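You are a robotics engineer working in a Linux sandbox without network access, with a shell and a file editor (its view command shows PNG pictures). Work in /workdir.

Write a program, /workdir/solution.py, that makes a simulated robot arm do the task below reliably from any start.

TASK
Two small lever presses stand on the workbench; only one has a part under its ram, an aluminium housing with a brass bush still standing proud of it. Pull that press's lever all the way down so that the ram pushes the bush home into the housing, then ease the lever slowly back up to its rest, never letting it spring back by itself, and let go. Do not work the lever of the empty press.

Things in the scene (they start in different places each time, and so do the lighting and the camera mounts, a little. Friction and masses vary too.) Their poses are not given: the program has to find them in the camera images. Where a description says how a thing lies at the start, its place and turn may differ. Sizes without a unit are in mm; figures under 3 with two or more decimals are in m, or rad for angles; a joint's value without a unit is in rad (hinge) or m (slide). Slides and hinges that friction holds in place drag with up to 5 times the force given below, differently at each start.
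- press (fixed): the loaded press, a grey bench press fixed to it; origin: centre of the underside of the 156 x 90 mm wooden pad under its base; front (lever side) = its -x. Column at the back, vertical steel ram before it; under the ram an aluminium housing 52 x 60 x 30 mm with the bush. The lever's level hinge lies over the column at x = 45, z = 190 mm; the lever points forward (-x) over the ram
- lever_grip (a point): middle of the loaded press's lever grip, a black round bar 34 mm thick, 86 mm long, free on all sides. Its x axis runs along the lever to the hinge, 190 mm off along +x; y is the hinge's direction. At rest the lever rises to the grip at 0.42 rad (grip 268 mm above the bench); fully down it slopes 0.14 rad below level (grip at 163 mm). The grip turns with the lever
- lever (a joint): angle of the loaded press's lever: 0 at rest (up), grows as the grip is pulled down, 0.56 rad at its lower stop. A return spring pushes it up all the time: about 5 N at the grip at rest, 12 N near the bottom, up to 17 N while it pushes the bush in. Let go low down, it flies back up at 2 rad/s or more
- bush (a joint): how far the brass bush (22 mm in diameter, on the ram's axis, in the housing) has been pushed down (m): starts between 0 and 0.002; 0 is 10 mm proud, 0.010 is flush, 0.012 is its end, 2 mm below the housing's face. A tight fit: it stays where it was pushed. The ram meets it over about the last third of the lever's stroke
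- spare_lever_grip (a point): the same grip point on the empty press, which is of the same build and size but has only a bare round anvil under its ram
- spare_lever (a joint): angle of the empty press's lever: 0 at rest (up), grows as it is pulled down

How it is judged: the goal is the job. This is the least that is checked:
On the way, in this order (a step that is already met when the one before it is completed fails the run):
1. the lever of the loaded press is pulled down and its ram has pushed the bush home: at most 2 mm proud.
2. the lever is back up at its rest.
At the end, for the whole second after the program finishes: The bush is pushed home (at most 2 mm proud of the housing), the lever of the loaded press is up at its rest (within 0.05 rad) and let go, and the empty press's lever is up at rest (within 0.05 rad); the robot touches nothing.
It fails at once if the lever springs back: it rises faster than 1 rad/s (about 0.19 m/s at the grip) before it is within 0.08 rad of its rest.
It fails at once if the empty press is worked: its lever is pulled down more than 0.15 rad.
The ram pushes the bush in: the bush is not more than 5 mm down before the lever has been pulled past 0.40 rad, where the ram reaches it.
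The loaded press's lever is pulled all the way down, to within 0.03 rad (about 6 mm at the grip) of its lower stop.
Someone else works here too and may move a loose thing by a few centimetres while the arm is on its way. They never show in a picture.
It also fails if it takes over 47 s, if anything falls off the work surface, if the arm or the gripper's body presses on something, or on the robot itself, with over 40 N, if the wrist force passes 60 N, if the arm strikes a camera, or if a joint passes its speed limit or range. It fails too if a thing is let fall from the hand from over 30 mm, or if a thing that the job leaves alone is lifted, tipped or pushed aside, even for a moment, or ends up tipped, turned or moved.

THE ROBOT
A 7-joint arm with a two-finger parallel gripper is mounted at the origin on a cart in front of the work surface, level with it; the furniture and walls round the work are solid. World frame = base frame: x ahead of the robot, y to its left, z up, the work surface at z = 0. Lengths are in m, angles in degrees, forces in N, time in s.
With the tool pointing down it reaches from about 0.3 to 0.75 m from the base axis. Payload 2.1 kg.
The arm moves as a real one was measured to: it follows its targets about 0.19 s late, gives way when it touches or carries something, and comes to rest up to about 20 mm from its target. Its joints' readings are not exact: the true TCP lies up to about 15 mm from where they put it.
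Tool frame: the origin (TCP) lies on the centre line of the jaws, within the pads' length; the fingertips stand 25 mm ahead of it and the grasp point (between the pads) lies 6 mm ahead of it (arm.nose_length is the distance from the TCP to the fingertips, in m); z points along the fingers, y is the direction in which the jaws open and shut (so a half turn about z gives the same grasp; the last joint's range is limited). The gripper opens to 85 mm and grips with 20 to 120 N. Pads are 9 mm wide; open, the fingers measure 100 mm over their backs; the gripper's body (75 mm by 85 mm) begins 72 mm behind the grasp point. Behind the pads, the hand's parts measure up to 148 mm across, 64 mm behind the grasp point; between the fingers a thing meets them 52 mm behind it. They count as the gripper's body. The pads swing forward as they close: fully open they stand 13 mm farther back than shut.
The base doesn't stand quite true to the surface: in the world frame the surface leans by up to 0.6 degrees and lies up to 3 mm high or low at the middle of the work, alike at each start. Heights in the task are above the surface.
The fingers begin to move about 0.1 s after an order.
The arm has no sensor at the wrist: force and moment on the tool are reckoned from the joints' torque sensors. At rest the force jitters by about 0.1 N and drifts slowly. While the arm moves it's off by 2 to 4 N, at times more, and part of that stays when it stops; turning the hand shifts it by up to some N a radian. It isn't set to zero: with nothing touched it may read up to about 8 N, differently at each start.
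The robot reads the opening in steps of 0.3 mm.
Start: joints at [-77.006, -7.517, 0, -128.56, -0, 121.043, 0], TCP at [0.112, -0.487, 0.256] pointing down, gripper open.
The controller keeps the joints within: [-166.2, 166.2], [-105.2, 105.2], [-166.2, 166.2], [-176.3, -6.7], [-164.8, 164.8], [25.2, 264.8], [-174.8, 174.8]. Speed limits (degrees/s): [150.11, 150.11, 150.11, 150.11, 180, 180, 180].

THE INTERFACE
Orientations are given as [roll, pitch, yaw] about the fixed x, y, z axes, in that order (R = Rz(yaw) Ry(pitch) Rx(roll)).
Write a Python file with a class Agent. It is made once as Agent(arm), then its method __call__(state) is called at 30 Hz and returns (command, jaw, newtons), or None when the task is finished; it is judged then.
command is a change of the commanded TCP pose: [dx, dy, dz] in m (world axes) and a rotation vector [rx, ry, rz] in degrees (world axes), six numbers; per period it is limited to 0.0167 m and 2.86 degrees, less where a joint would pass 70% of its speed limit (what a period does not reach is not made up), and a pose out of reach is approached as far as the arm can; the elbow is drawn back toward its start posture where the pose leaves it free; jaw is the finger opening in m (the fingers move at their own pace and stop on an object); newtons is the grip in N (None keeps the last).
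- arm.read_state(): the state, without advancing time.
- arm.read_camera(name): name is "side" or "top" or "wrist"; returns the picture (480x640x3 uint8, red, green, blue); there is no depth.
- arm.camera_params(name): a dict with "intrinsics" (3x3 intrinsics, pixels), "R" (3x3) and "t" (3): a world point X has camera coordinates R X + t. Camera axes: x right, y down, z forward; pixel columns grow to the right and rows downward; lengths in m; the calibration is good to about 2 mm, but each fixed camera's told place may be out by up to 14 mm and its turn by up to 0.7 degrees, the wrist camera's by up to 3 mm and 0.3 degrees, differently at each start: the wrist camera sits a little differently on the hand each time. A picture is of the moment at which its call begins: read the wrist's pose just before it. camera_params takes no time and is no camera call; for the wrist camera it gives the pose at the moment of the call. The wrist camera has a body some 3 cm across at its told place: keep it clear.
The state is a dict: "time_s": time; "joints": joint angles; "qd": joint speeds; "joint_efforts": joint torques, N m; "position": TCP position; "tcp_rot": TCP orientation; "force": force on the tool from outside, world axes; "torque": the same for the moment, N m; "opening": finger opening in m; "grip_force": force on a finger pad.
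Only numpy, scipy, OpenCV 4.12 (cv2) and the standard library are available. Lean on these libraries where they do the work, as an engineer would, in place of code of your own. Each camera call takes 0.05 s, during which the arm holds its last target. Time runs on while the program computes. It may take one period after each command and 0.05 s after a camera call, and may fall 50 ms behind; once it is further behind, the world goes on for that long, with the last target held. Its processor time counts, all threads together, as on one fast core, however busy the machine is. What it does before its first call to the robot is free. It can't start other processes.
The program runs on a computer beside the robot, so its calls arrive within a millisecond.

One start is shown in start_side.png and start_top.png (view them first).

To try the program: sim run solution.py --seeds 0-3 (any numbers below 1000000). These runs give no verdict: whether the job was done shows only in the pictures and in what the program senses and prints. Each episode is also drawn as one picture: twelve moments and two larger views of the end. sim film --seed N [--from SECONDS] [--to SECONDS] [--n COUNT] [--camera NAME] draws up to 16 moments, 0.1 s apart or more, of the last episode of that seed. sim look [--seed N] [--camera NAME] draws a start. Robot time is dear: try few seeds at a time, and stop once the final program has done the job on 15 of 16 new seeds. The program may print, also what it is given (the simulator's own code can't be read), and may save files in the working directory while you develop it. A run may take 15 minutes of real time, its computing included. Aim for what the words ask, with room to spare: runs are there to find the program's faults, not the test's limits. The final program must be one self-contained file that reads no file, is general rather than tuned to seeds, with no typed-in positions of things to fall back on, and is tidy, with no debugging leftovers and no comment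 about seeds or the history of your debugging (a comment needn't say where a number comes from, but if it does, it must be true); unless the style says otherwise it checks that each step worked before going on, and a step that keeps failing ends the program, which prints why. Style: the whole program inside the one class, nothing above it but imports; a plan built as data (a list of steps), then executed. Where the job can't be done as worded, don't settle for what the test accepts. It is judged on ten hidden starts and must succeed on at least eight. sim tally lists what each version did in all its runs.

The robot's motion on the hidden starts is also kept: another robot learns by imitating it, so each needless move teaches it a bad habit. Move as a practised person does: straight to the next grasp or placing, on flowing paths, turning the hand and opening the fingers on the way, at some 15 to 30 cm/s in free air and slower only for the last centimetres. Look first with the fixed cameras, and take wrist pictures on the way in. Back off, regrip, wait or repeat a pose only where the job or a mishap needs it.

View /workdir/start_side.png

View /workdir/start_top.png

```bash
cd /workdir; ls -la; sim --help; sim run --help; sim look --help; sim film --help; nproc; python3 -c "import matplotlib" 
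```

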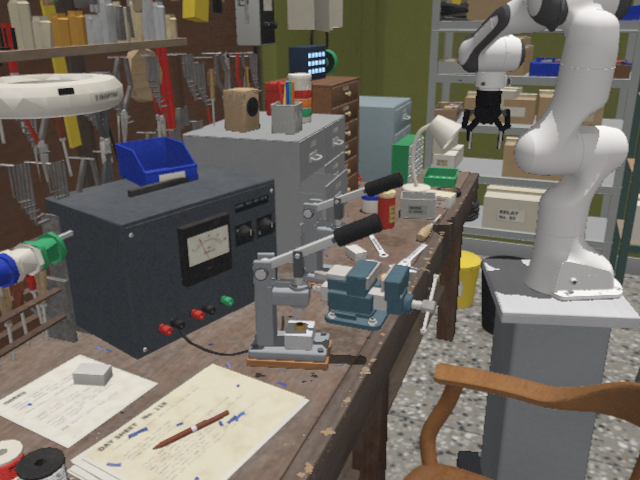

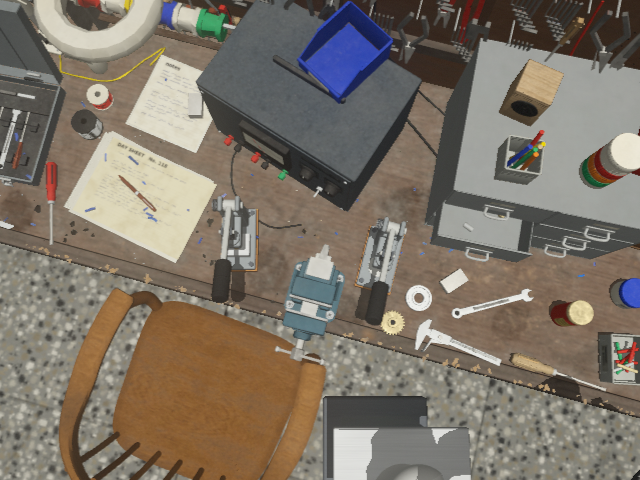

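```text
total 928
drwxr-xr-x  3 agent agent   4096 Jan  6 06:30 .
drwxr-xr-x 23 root  root    4096 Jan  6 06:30 ..
drwxr-xr-x  2 agent agent   4096 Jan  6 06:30 pics
-rw-r--r--  1 agent agent 459566 Jan  1  1970 start_side.png
-rw-r--r--  1 agent agent 471809 Jan  1  1970 start_top.png
usage: sim [-h] {run,look,film,tally} ...

positional arguments:
  {run,look,film,tally}

options:
  -h, --help            show this help message and exit
usage: sim run [-h] [--seeds SEEDS] [--film] program

positional arguments:
  program

options:
  -h, --help     show this help message and exit
  --seeds SEEDS
  --film
usage: sim look [-h] [--seed SEED] [--camera CAMERA]

options:
  -h, --help       show this help message and exit
  --seed SEED
  --camera CAMERA
usage: sim film [-h] [--seed SEED] [--from START] [--to STOP] [--n N]
                [--camera CAMERA]

options:
  -h, --help       show this help message and exit
  --seed SEED
  --from START
  --to STOP
  --n N
  --camera CAMERA
4
Traceback (most recent call last):
  File "<string>", line 1, in <module>
    import matplotlib
ModuleNotFoundError: No module named 'matplotlib'
```

```bash
cd /workdir; mkdir -p d; cat > probe.py <<'E'
import numpy as np, cv2, pickle, os, glob
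class Agent:
    def __init__(s, arm): s.arm=arm
    def __call__(s, st):
        a=s.arm; n=len(glob.glob('/workdir/d/s*.pkl'))
        d={'st':st}
        for c in ('side','top','wrist'):
            d[c+'_p']=a.camera_params(c); d[c]=a.read_camera(c)
            cv2.imwrite(f'/workdir/d/s{n}_{c}.png', d[c][...,::-1])
        pickle.dump(d,open(f'/workdir/d/s{n}.pkl','wb'))
        if n==0: print({k:v for k,v in d.items() if k.endswith('_p') or k=='st'}, a.nose_length, dir(a))
        return None
E
sim run probe.py --seeds 0-0; sim look --seed 1; ls pics d; sim tally
```

```text
seed 0: ran (1.45 s)
  peaks (forces smoothed over 0.04 s; joint_speed as a share of its limit): {'wrist_N': 0.05, 'joint_speed': 0.0}
  printed:
    {'st': {'time_s': 0.0, 'joints': array([-7.70059880e+01, -7.21225416e+00,  8.90482154e-04, -1.28812870e+02,
           -1.90171798e-05,  1.21011952e+02,  8.67110901e-04]), 'qd': array([-0.18235651, -0.06499945, -0.1425902 , -0.00567165,  0.08450223,
            0.27911238,  0.03221391]), 'joint_efforts': array([ -1.35087618, -30.16865172,  -1.42061256,  27.35288528,
             0.41798796,   3.81468032,   0.18271926]), 'position': array([ 0.11190385, -0.4849069 ,  0.25159449]), 'tcp_rot': array([179.99986309,   0.58866364, -77.00596303]), 'force': array([ 2.28077793,  2.86295143, -4.69843662]), 'torque': array([ 0.48229042, -0.14847442,  0.14278663]), 'grip_force': 0.0, 'opening': 0.085344}, 'side_p': {'intrinsics': array([[606.42732343,   0.        , 316.9685834 ],
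           [  0.        , 606.42732343, 230.24730799],
           [  0.        ,   0.        ,   1.        ]]), 'R': array([[-0.99151704, -0.12996923,  0.00139818],
           [-0.04778149,  0.35447217, -0.93384496],
           [ 0.12087549, -0.92599   , -0.35767532]]), 't': array([0.58266282, 0.11215439, 1.49808956])}, 'top_p': {'intrinsics': array([[599.35889599,   0.        , 323.21699292],
           [  0.        , 599.35889599, 235.45601369],
           [  0.        ,   0.        ,   1.        ]]), 'R': array([[-3.07256216e-03, -9.99994790e-01,  9.89993007e-04],
           [-9.87118677e-01,  2.87463531e-03, -1.59963918e-01],
           [ 1.59960238e-01, -1.46873967e-03, -9.87122366e-01]]), 't': array([0.21686163, 0.60448629, 1.3941322 ])}, 'wrist_p': {'intrinsics': array([[379.24680072,   0.        , 322.88349904],
           [  0.        , 379.24680072, 241.37096173],
           [  0.        ,   0.        ,   1.        ]]), 'R': array([[ 0.97417547,  0.22578752,  0.00146618],
           [ 0.21754205, -0.94029953,  0.26174844],
           [ 0.06047818, -0.25466995, -0.96513502]]), 't': array([ 0.01677173, -0.51226695,  0.27394121])}} 0.025 ['MotionError', '__class__', '__delattr__', '__dict__', '__dir__', '__doc__', '__eq__', '__format__', '__ge__', '__getattribute__', '__getstate__', '__gt__', '__hash__', '__init__', '__init_subclass__', '__le__', '__lt__', '__module__', '__ne__', '__new__', '__reduce__', '__reduce_ex__', '__repr__', '__setattr__', '__sizeof__', '__str__', '__subclasshook__', '__weakref__', 'camera_params', 'nose_length', 'read_camera', 'read_state']
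1 run
picture: /workdir/pics/look_1.png
d:
s0.pkl
s0_side.png
s0_top.png
s0_wrist.png

pics:
look_1.png
version 1, probe.py: 1 runs, on seeds 0; peak wrist force 0 N, highest fall 0 mm, largest shift of a thing to be left alone 0 mm
The program as it stands hasn't run.
```

```bash
cd /workdir; sim run probe.py --seeds 1-11 | grep -c ran; for s in 2 3; do sim look --seed $s; done; python3 -c "
import cv2,numpy as np
for c in ('top','side'):
  for k in (0,1):
    ims=[cv2.imread(f'd/s{i}_{c}.png') for i in range(6*k,6*k+6)]
    cv2.imwrite(f'pics/m_{c}{k}.png',np.vstack([np.hstack(ims[:3]),np.hstack(ims[3:])]))
"
```

View /workdir/pics/look_1.png

View /workdir/pics/m_top0.png

View /workdir/pics/m_side0.png

```text
11
picture: /workdir/pics/look_2.png
picture: /workdir/pics/look_3.png
[ WARN:0@0.042] global loadsave.cpp:275 findDecoder imread_('d/s4_top.png'): can't open/read file: check file path/integrity
[ WARN:0@0.042] global loadsave.cpp:275 findDecoder imread_('d/s5_top.png'): can't open/read file: check file path/integrity
Traceback (most recent call last):
  File "<string>", line 6, in <module>
    cv2.imwrite(f'pics/m_{c}{k}.png',np.vstack([np.hstack(ims[:3]),np.hstack(ims[3:])]))
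                                                                   ~~~~~~~~~^^^^^^^^^
ValueError: all the input arrays must have same number of dimensions, but the array at index 0 has 3 dimension(s) and the array at index 1 has 1 dimension(s)
```

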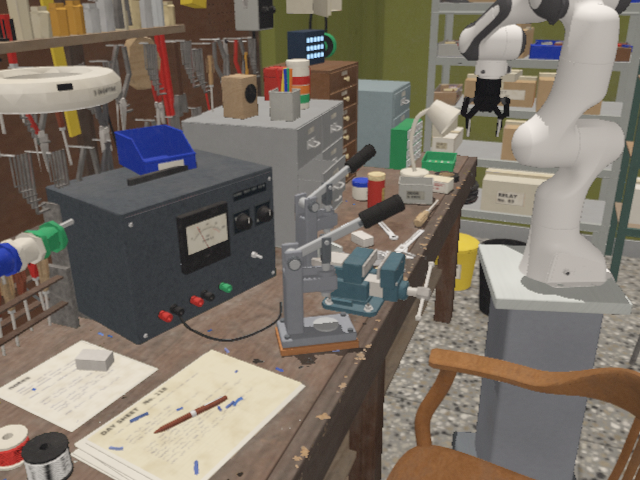

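```text
The path /workdir/pics/m_top0.png does not exist. Please provide a valid path.
```

```text
The path /workdir/pics/m_side0.png does not exist. Please provide a valid path.
```

```bash
cd /workdir; rm d/*; cat > probe.py <<'E'
import numpy as np, cv2, pickle, os, glob
class Agent:
    def __init__(s, arm): s.arm=arm
    def __call__(s, st):
        a=s.arm
        d={'st':st}
        for c in ('side','top','wrist'):
            d[c+'_p']=a.camera_params(c); d[c]=a.read_camera(c)
        n=int(d['top'].astype(int).sum()%1000003)
        pickle.dump(d,open(f'/workdir/d/u{n}.pkl','wb'))
        print('ID',n)
        return None
E
sim run probe.py --seeds 0-11 > o.txt; python3 -c "
import cv2,numpy as np,re,os,pickle
t=open('o.txt').read()
for s,n in re.findall(r'seed (\d+):.*?ID (\d+)',t,re.S):
    os.rename(f'd/u{n}.pkl',f'd/s{s}.pkl'); d=pickle.load(open(f'd/s{s}.pkl','rb'))
    for c in ('top','side','wrist'):
        cv2.imwrite(f'd/s{s}_{c}.png',d[c][...,::-1])
    print(s,[(-d[c+'_p']['R'].T@d[c+'_p']['t']).round(3) for c in ('top','side','wrist')], d['top_p']['intrinsics'][0], d['st']['position'].round(4))
for c,(x,y) in (('top',(150,140)),('side',(180,110))):
    ims=[cv2.resize(cv2.imread(f'd/s{i}_{c}.png')[y:y+280,x:x+320],None,fx=1.5,fy=1.5,interpolation=cv2.INTER_CUBIC) for i in range(12)]
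    cv2.imwrite(f'pics/m_{c}.png',np.vstack([np.hstack(ims[i:i+4]) for i in (0,4,8)]))
"
```

View /workdir/pics/m_top.png

View /workdir/pics/m_side.png

View /workdir/d/s0_wrist.png

```text
0 [array([0.374, 0.217, 1.473]), array([0.402, 1.423, 0.64 ]), array([ 0.079, -0.416,  0.398])] [599.35889599   0.         323.21699292] [ 0.1119 -0.4849  0.2516]
1 [array([0.364, 0.21 , 1.462]), array([0.42 , 1.427, 0.664]), array([ 0.079, -0.416,  0.398])] [599.35889599   0.         323.21699292] [ 0.1119 -0.4849  0.2516]
2 [array([0.358, 0.198, 1.5  ]), array([0.427, 1.427, 0.66 ]), array([ 0.079, -0.416,  0.398])] [599.35889599   0.         323.21699292] [ 0.1119 -0.4849  0.2516]
3 [array([0.372, 0.198, 1.493]), array([0.402, 1.428, 0.659]), array([ 0.079, -0.416,  0.398])] [599.35889599   0.         323.21699292] [ 0.1119 -0.4849  0.2516]
4 [array([0.368, 0.207, 1.455]), array([0.409, 1.426, 0.665]), array([ 0.079, -0.416,  0.398])] [599.35889599   0.         323.21699292] [ 0.1119 -0.4849  0.2516]
5 [array([0.345, 0.205, 1.488]), array([0.426, 1.416, 0.654]), array([ 0.079, -0.416,  0.398])] [599.35889599   0.         323.21699292] [ 0.1119 -0.4849  0.2516]
6 [array([0.349, 0.189, 1.494]), array([0.402, 1.426, 0.67 ]), array([ 0.079, -0.416,  0.398])] [599.35889599   0.         323.21699292] [ 0.1119 -0.4849  0.2516]
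7 [array([0.363, 0.214, 1.461]), array([0.402, 1.409, 0.639]), array([ 0.079, -0.416,  0.398])] [599.35889599   0.         323.21699292] [ 0.1119 -0.4849  0.2516]
8 [array([0.344, 0.208, 1.487]), array([0.428, 1.427, 0.662]), array([ 0.079, -0.416,  0.398])] [599.35889599   0.         323.21699292] [ 0.1119 -0.4849  0.2516]
9 [array([0.348, 0.205, 1.49 ]), array([0.419, 1.406, 0.644]), array([ 0.079, -0.416,  0.398])] [599.35889599   0.         323.21699292] [ 0.1119 -0.4849  0.2516]
10 [array([0.358, 0.197, 1.494]), array([0.416, 1.45 , 0.645]), array([ 0.079, -0.416,  0.398])] [599.35889599   0.         323.21699292] [ 0.1119 -0.4849  0.2516]
11 [array([0.341, 0.204, 1.463]), array([0.41 , 1.42 , 0.653]), array([ 0.079, -0.416,  0.398])] [599.35889599   0.         323.21699292] [ 0.1119 -0.4849  0.2516]
```

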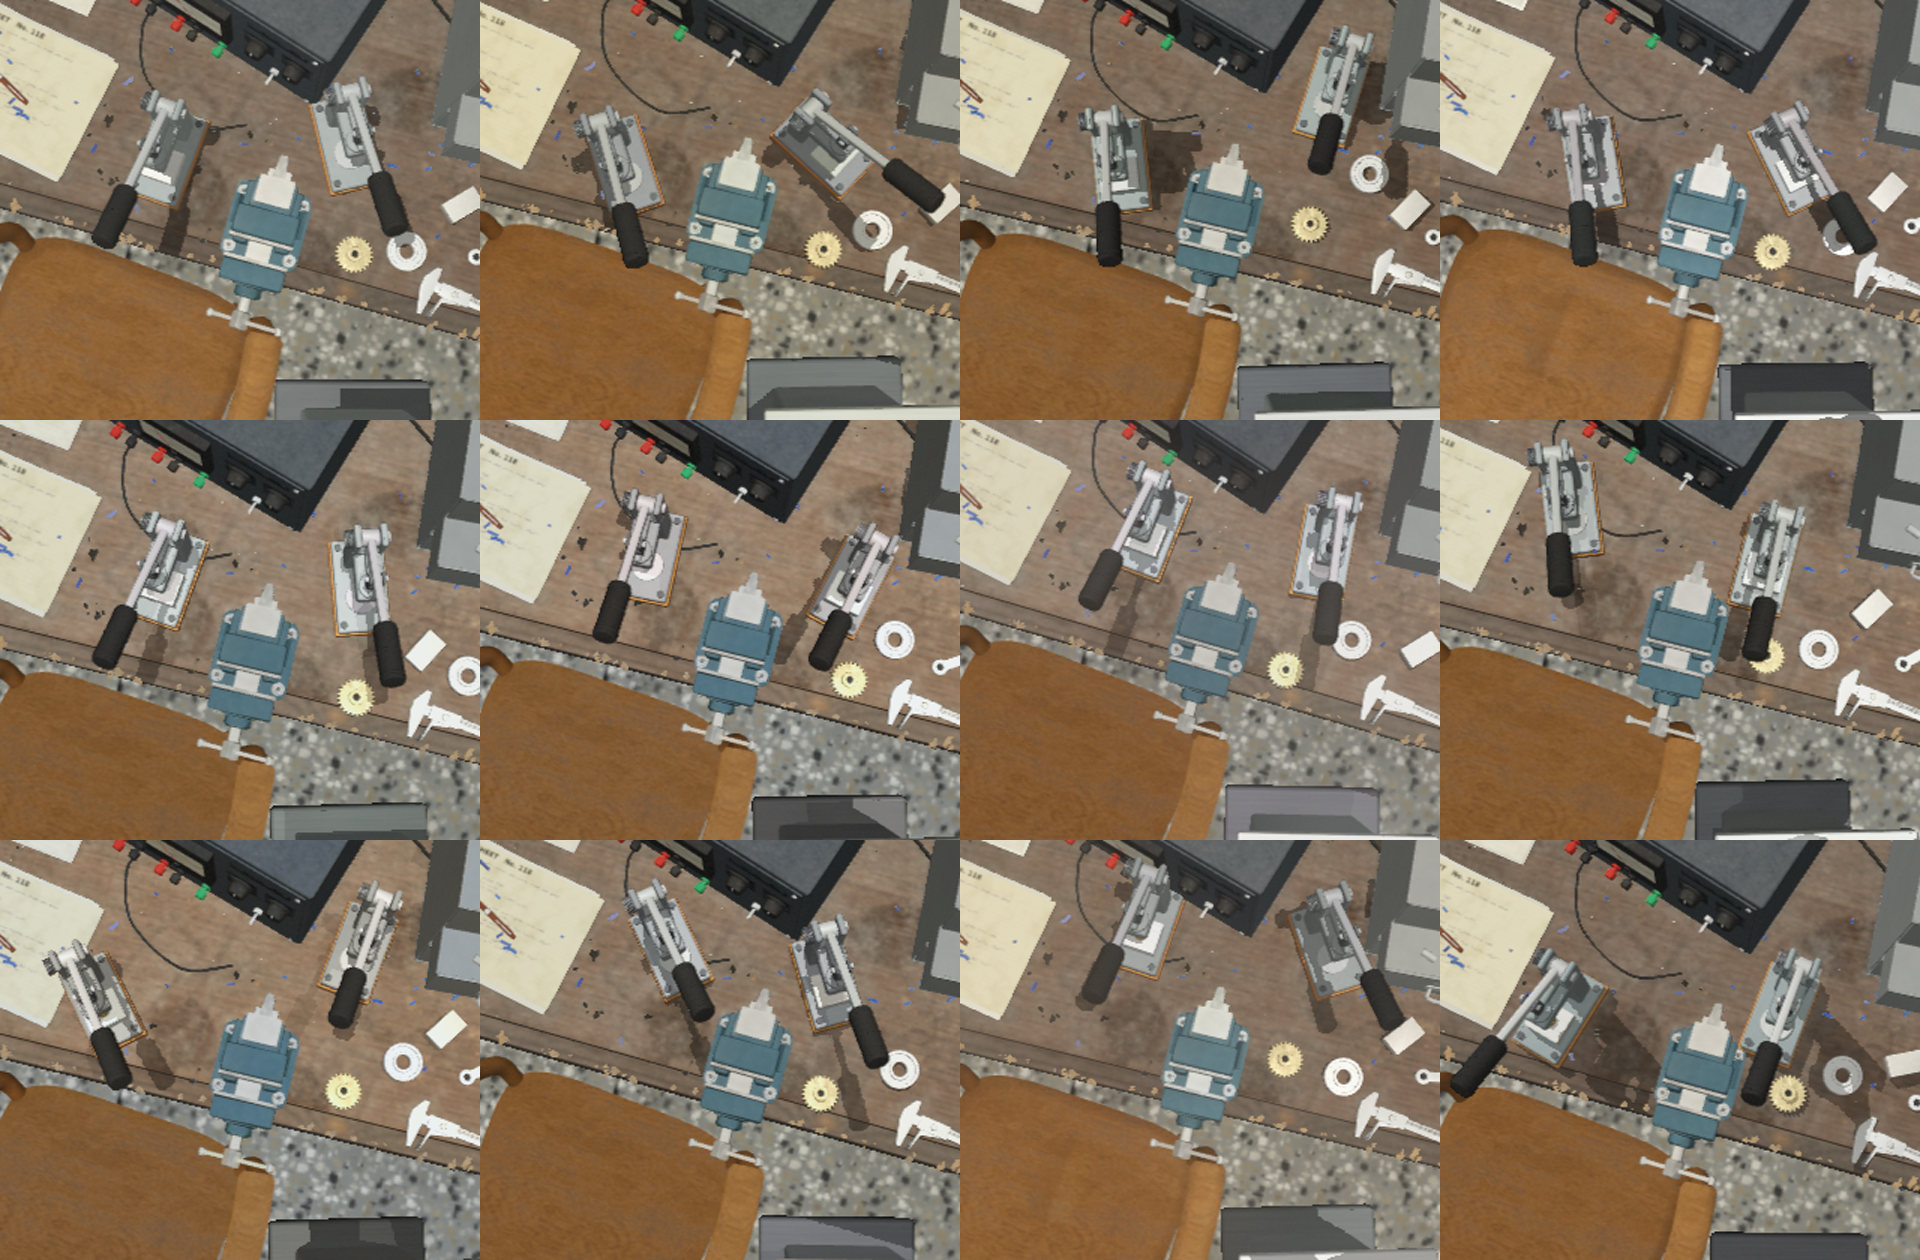

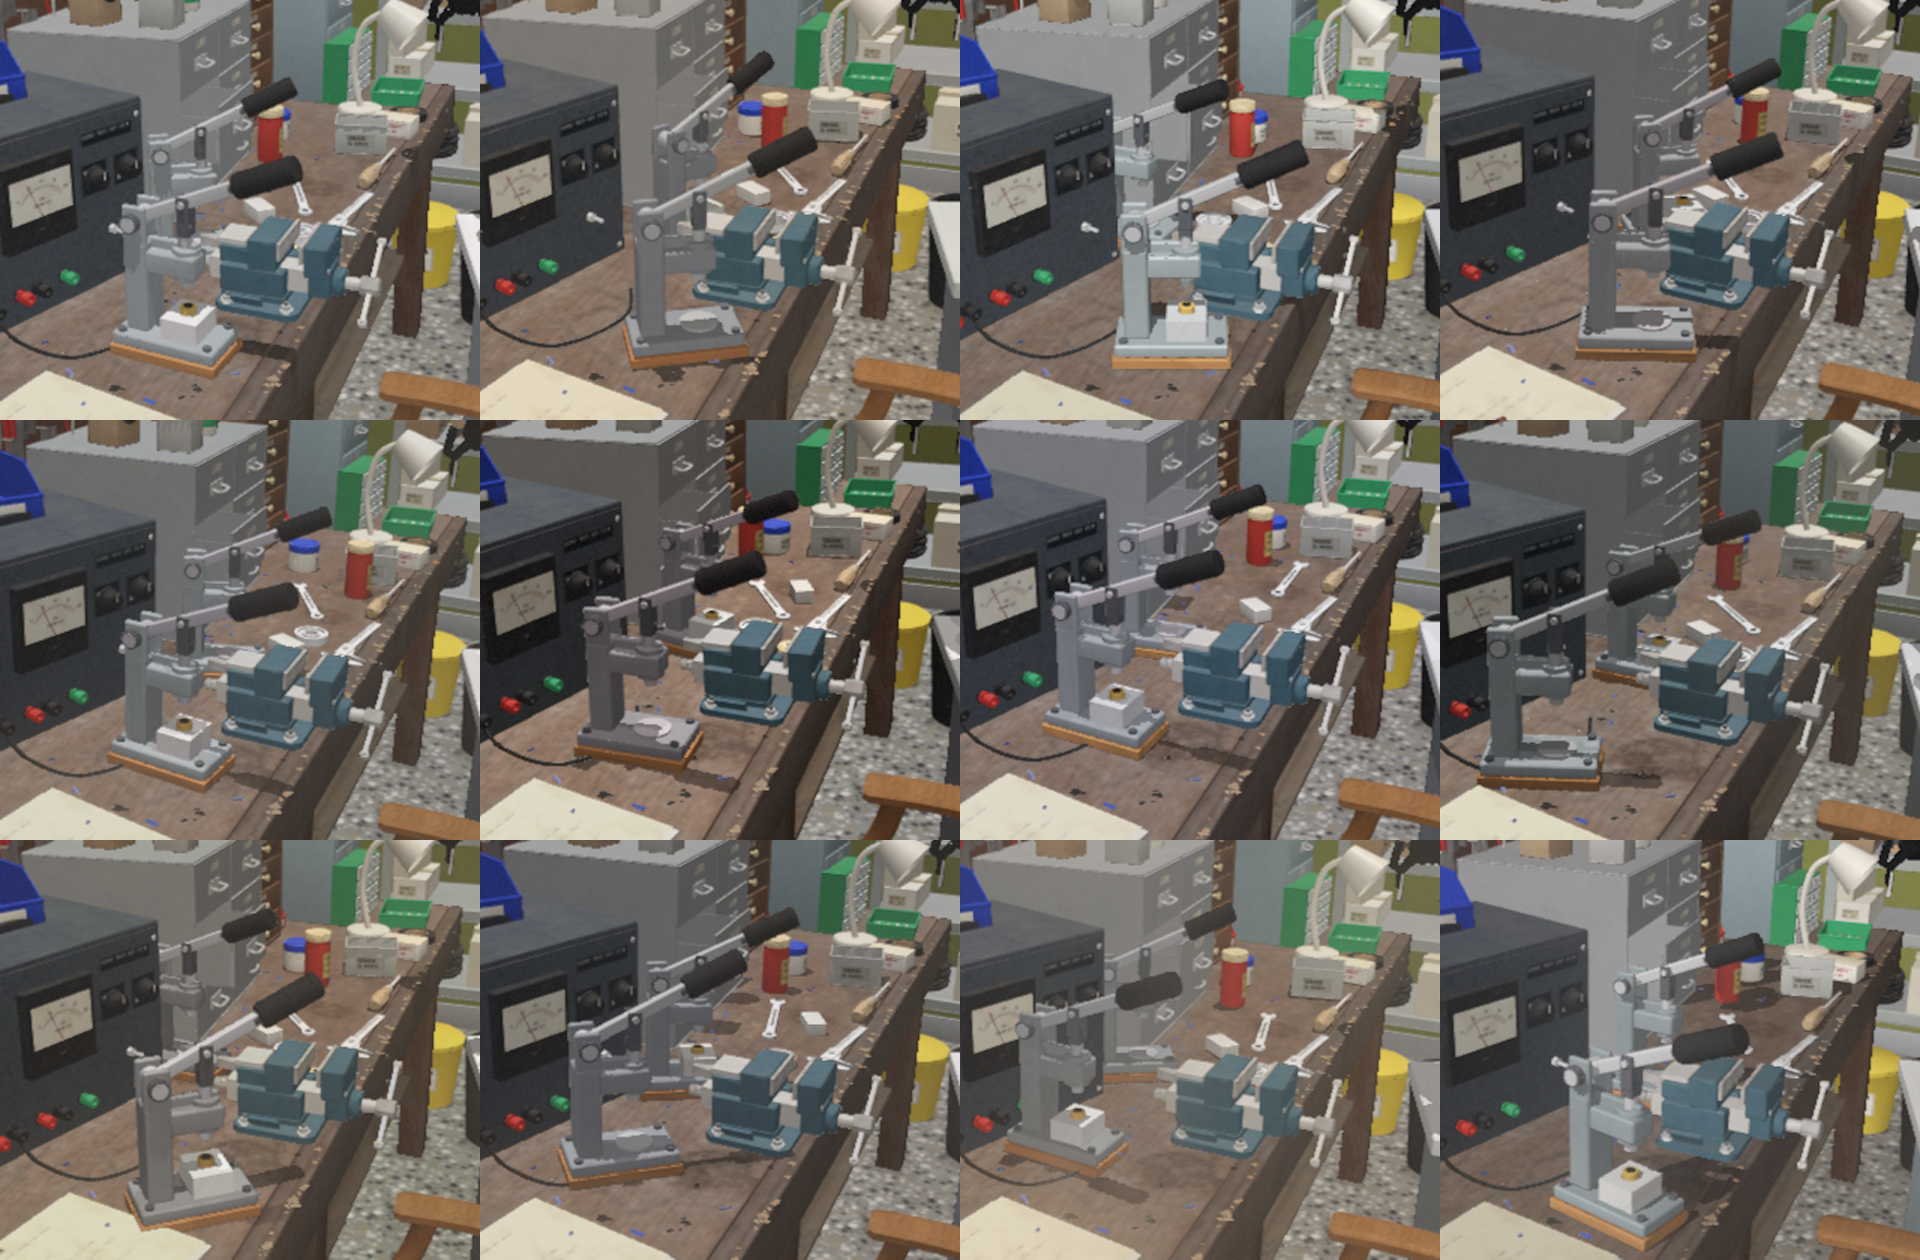

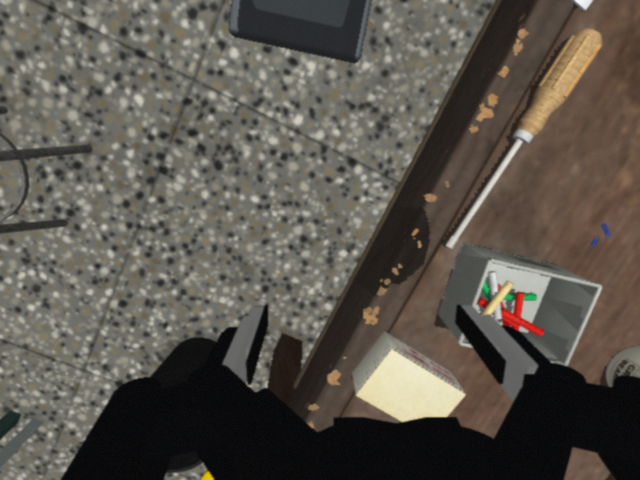

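```bash
cd /workdir; python3 -c "
import cv2,numpy as np
def c(s,cam,x,y,w,h,f): return cv2.resize(cv2.imread(f'd/s{s}_{cam}.png')[y:y+h,x:x+w],None,fx=f,fy=f,interpolation=cv2.INTER_CUBIC)
cv2.imwrite('pics/z.png',np.hstack([c(2,'side',235,190,180,180,5),c(2,'top',190,170,120,180,5)]))
"
cat > det.py <<'E'
import numpy as np, cv2, pickle, time
def back(cam,uv,z):
    C=-cam['R'].T@cam['t']; d=np.c_[uv,np.ones(len(uv))]@np.linalg.inv(cam['intrinsics']).T@cam['R']
    return C+d*((z-C[2])/d[:,2])[:,None]
def blobs(img,cam):
    v=img.max(2); out=[]
    for th in range(20,110,6):
        m=cv2.morphologyEx((v<th).astype(np.uint8),cv2.MORPH_OPEN,cv2.getStructuringElement(cv2.MORPH_ELLIPSE,(9,9)))
        for c in cv2.findContours(m,cv2.RETR_LIST,cv2.CHAIN_APPROX_SIMPLE)[0]:
            if not 300<cv2.contourArea(c)<1200: continue
            P=back(cam,c[:,0].astype(float),.268)[:,:2].astype(np.float32)
            ctr,(w,h),a=cv2.minAreaRect(P)
            if w<h: w,h,a=h,w,a+90
            fill=cv2.contourArea(P)/(w*h)
            if .07<w<.105 and .026<h<.042 and fill>.75: out.append((th,*np.round(ctr,3),round(w,3),round(h,3),round((a+90)%180-90),round(fill,2)))
    return out
if __name__=='__main__':
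  for s in range(12):
    d=pickle.load(open(f'd/s{s}.pkl','rb')); t=time.time(); b=blobs(d['top'],d['top_p']); print(s,time.time()-t)
    for x in sorted(b,key=lambda x:round(x[2],1)): print('   ',*x)
E
python3 det.py
```

View /workdir/pics/z.png

```text
0 0.04866361618041992
    98 0.596 -0.317 0.071 0.028 78 0.79
    104 0.641 -0.112 0.075 0.029 78 0.82
    62 0.488 0.044 0.086 0.035 17 0.86
    68 0.488 0.044 0.087 0.036 17 0.85
    74 0.488 0.044 0.087 0.036 17 0.86
    80 0.488 0.044 0.087 0.037 16 0.85
    86 0.488 0.044 0.088 0.038 16 0.85
    92 0.488 0.043 0.088 0.039 16 0.84
    98 0.488 0.043 0.088 0.039 16 0.85
    104 0.488 0.043 0.088 0.039 16 0.86
    56 0.471 0.412 0.085 0.033 -24 0.79
    62 0.472 0.41 0.088 0.034 -25 0.88
    68 0.472 0.41 0.088 0.034 -25 0.88
    74 0.472 0.41 0.088 0.034 -25 0.89
    80 0.472 0.41 0.089 0.035 -25 0.86
    86 0.472 0.41 0.089 0.035 -25 0.86
    92 0.473 0.41 0.09 0.036 -24 0.86
    98 0.473 0.411 0.09 0.037 -24 0.84
    104 0.473 0.41 0.09 0.038 -26 0.84
1 0.03512096405029297
    56 0.468 -0.02 0.086 0.033 52 0.88
    62 0.469 -0.02 0.086 0.034 51 0.87
    68 0.468 -0.02 0.087 0.035 50 0.87
    74 0.468 -0.02 0.088 0.035 51 0.87
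    80 0.468 -0.02 0.088 0.035 51 0.87
    86 0.469 -0.02 0.088 0.035 50 0.87
    92 0.468 -0.02 0.088 0.036 51 0.87
    98 0.469 -0.02 0.088 0.037 51 0.87
    104 0.468 -0.02 0.089 0.037 51 0.86
    56 0.409 0.357 0.086 0.033 15 0.86
    62 0.409 0.357 0.086 0.033 15 0.86
    68 0.409 0.358 0.086 0.034 16 0.86
    74 0.409 0.358 0.086 0.037 17 0.82
2 0.04042935371398926
    86 0.603 -0.316 0.072 0.029 78 0.79
    92 0.603 -0.316 0.072 0.029 78 0.81
    80 0.619 -0.241 0.071 0.029 77 0.81
    86 0.619 -0.24 0.072 0.03 78 0.8
    92 0.619 -0.241 0.075 0.031 78 0.79
    80 0.648 -0.11 0.073 0.029 78 0.81
    86 0.648 -0.11 0.073 0.029 78 0.82
    92 0.648 -0.11 0.073 0.029 78 0.83
    98 0.648 -0.108 0.081 0.03 78 0.83
    74 0.623 -0.01 0.084 0.029 -19 0.78
    80 0.51 -0.035 0.075 0.029 -4 0.8
    86 0.51 -0.037 0.075 0.031 -3 0.77
    92 0.51 -0.037 0.075 0.031 -3 0.8
    98 0.511 -0.037 0.077 0.031 -3 0.8
    50 0.552 0.059 0.085 0.032 -19 0.86
    56 0.552 0.059 0.085 0.033 -19 0.86
    62 0.551 0.058 0.086 0.034 -19 0.84
    68 0.552 0.058 0.086 0.034 -19 0.84
    74 0.552 0.058 0.086 0.034 -19 0.85
    80 0.552 0.058 0.086 0.035 -19 0.84
    86 0.551 0.058 0.087 0.035 -19 0.84
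    92 0.552 0.059 0.088 0.035 -18 0.85
    98 0.552 0.059 0.088 0.036 -18 0.85
    104 0.552 0.058 0.089 0.037 -18 0.84
    50 0.437 0.361 0.088 0.033 0 0.89
    56 0.437 0.361 0.088 0.033 0 0.89
    62 0.437 0.361 0.088 0.033 0 0.9
    68 0.437 0.361 0.088 0.033 0 0.91
    74 0.437 0.361 0.089 0.034 2 0.87
    80 0.437 0.361 0.089 0.035 2 0.88
    86 0.437 0.361 0.089 0.035 2 0.88
    92 0.437 0.361 0.088 0.037 0 0.86
    98 0.437 0.361 0.089 0.037 4 0.85
    104 0.437 0.359 0.089 0.041 4 0.82
3 0.03537917137145996
    62 0.438 -0.006 0.088 0.036 30 0.85
    56 0.429 0.359 0.086 0.034 5 0.79
    62 0.428 0.358 0.088 0.034 4 0.87
4 0.03698158264160156
    56 0.436 0.033 0.086 0.032 6 0.88
    62 0.436 0.033 0.086 0.033 6 0.87
    68 0.436 0.033 0.086 0.033 6 0.87
    74 0.436 0.033 0.086 0.034 7 0.87
    80 0.436 0.033 0.087 0.035 8 0.85
    86 0.435 0.035 0.087 0.04 7 0.79
    56 0.472 0.392 0.086 0.033 -27 0.86
    62 0.472 0.392 0.086 0.033 -27 0.87
    68 0.472 0.392 0.087 0.033 -27 0.88
    74 0.472 0.392 0.087 0.033 -27 0.87
    80 0.472 0.392 0.088 0.035 -27 0.85
    86 0.472 0.392 0.088 0.035 -27 0.87
    92 0.472 0.392 0.088 0.035 -27 0.87
    98 0.472 0.391 0.088 0.036 -27 0.86
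    104 0.472 0.393 0.088 0.036 -25 0.85
5 0.03807783126831055
    56 0.446 0.081 0.084 0.032 -29 0.87
    62 0.446 0.081 0.086 0.032 -29 0.87
    68 0.446 0.081 0.086 0.032 -29 0.87
    74 0.446 0.08 0.086 0.032 -29 0.88
    80 0.446 0.08 0.086 0.033 -29 0.89
    86 0.446 0.08 0.086 0.033 -29 0.9
    92 0.446 0.08 0.086 0.034 -28 0.88
    98 0.446 0.08 0.087 0.034 -28 0.88
    104 0.446 0.08 0.087 0.034 -29 0.87
    56 0.492 0.377 0.086 0.033 -17 0.88
    62 0.492 0.376 0.087 0.033 -17 0.86
    68 0.492 0.376 0.087 0.034 -18 0.85
    74 0.492 0.376 0.087 0.034 -18 0.85
    80 0.492 0.376 0.087 0.034 -18 0.87
    86 0.492 0.376 0.087 0.034 -18 0.87
    92 0.492 0.376 0.087 0.034 -18 0.87
    98 0.492 0.376 0.087 0.034 -18 0.87
    104 0.492 0.376 0.088 0.035 -18 0.87
6 0.033678531646728516
    80 0.478 0.042 0.086 0.033 -7 0.88
    86 0.478 0.042 0.087 0.034 -7 0.86
    92 0.478 0.042 0.087 0.034 -7 0.86
    98 0.478 0.042 0.087 0.034 -7 0.86
    104 0.478 0.042 0.088 0.035 -9 0.84
    104 0.445 0.323 0.074 0.028 -17 0.77
    74 0.51 0.357 0.074 0.033 -24 0.8
    80 0.516 0.355 0.088 0.033 -25 0.88
    86 0.516 0.355 0.088 0.033 -24 0.88
    92 0.515 0.354 0.088 0.035 -24 0.85
    98 0.515 0.354 0.088 0.035 -24 0.87
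    104 0.515 0.354 0.088 0.035 -24 0.87
7 0.03894448280334473
    98 0.329 -0.365 0.092 0.027 -3 0.76
    104 0.33 -0.365 0.094 0.028 -3 0.77
    56 0.458 0.105 0.085 0.032 -14 0.88
    62 0.458 0.105 0.085 0.033 -15 0.87
    68 0.457 0.105 0.086 0.033 -14 0.86
    74 0.457 0.105 0.086 0.033 -14 0.86
    80 0.458 0.105 0.087 0.034 -14 0.86
    50 0.543 0.37 0.08 0.034 3 0.78
    56 0.546 0.371 0.086 0.034 4 0.86
    62 0.546 0.371 0.086 0.034 5 0.87
    68 0.545 0.37 0.088 0.036 5 0.82
    74 0.545 0.37 0.088 0.036 5 0.83
    80 0.545 0.37 0.088 0.036 5 0.84
    86 0.545 0.369 0.088 0.038 5 0.81
8 0.03671097755432129
    56 0.533 0.071 0.081 0.032 -21 0.76
    62 0.535 0.069 0.086 0.034 -23 0.84
    68 0.535 0.07 0.086 0.034 -21 0.83
    74 0.535 0.07 0.086 0.034 -21 0.85
    80 0.535 0.069 0.086 0.035 -22 0.85
    86 0.535 0.069 0.086 0.035 -22 0.85
    92 0.535 0.069 0.087 0.036 -22 0.84
    98 0.535 0.069 0.087 0.036 -22 0.83
    104 0.533 0.067 0.089 0.039 -22 0.78
    62 0.462 0.395 0.087 0.033 22 0.86
    68 0.462 0.395 0.087 0.033 23 0.85
    74 0.462 0.394 0.087 0.034 22 0.86
    80 0.461 0.395 0.087 0.034 24 0.86
    86 0.461 0.395 0.087 0.034 24 0.86
    92 0.461 0.395 0.087 0.034 24 0.86
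    98 0.461 0.395 0.087 0.036 24 0.84
    104 0.461 0.395 0.087 0.036 24 0.85
9 0.03728842735290527
    62 0.491 0.045 0.086 0.033 19 0.87
    68 0.491 0.045 0.086 0.033 19 0.87
    74 0.491 0.046 0.086 0.034 20 0.87
    80 0.491 0.045 0.087 0.035 19 0.86
    86 0.491 0.045 0.087 0.035 20 0.87
    92 0.491 0.045 0.087 0.035 20 0.87
    98 0.491 0.045 0.087 0.036 20 0.86
    104 0.491 0.045 0.087 0.036 20 0.86
    104 0.403 0.068 0.078 0.027 13 0.82
    62 0.551 0.286 0.086 0.033 27 0.84
    68 0.551 0.286 0.086 0.033 27 0.85
    74 0.55 0.288 0.086 0.038 27 0.78
10 0.032819271087646484
    62 0.521 -0.034 0.086 0.033 23 0.86
    68 0.521 -0.035 0.086 0.033 22 0.88
    74 0.521 -0.034 0.086 0.034 22 0.86
    80 0.52 -0.034 0.087 0.035 23 0.86
    86 0.52 -0.034 0.087 0.035 23 0.88
    92 0.52 -0.035 0.087 0.035 22 0.88
    74 0.568 0.348 0.086 0.033 -24 0.88
    80 0.568 0.348 0.087 0.034 -24 0.86
    86 0.568 0.348 0.087 0.035 -25 0.86
    92 0.567 0.349 0.09 0.036 -24 0.85
    98 0.564 0.35 0.096 0.037 -25 0.83
    104 0.562 0.351 0.1 0.038 -24 0.82
11 0.03958296775817871
    86 0.578 -0.317 0.074 0.03 79 0.78
    92 0.578 -0.316 0.075 0.03 78 0.81
    86 0.594 -0.24 0.07 0.031 78 0.8
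    92 0.594 -0.241 0.073 0.031 79 0.8
    86 0.621 -0.11 0.073 0.03 78 0.83
    92 0.621 -0.11 0.073 0.03 78 0.84
    98 0.621 -0.109 0.075 0.03 78 0.83
    104 0.621 -0.108 0.081 0.031 78 0.82
    56 0.435 0.123 0.086 0.033 -19 0.86
    62 0.435 0.123 0.087 0.033 -19 0.87
    68 0.435 0.123 0.087 0.034 -21 0.87
    74 0.435 0.123 0.087 0.035 -19 0.86
    80 0.434 0.123 0.088 0.035 -20 0.85
    86 0.434 0.123 0.088 0.035 -20 0.85
    92 0.434 0.123 0.088 0.036 -20 0.85
    98 0.434 0.124 0.09 0.037 -19 0.84
    50 0.438 0.496 0.09 0.03 -40 0.76
    56 0.44 0.498 0.09 0.035 -38 0.86
    62 0.441 0.499 0.09 0.035 -37 0.86
    68 0.441 0.499 0.09 0.036 -37 0.85
    74 0.441 0.5 0.091 0.037 -37 0.83
```

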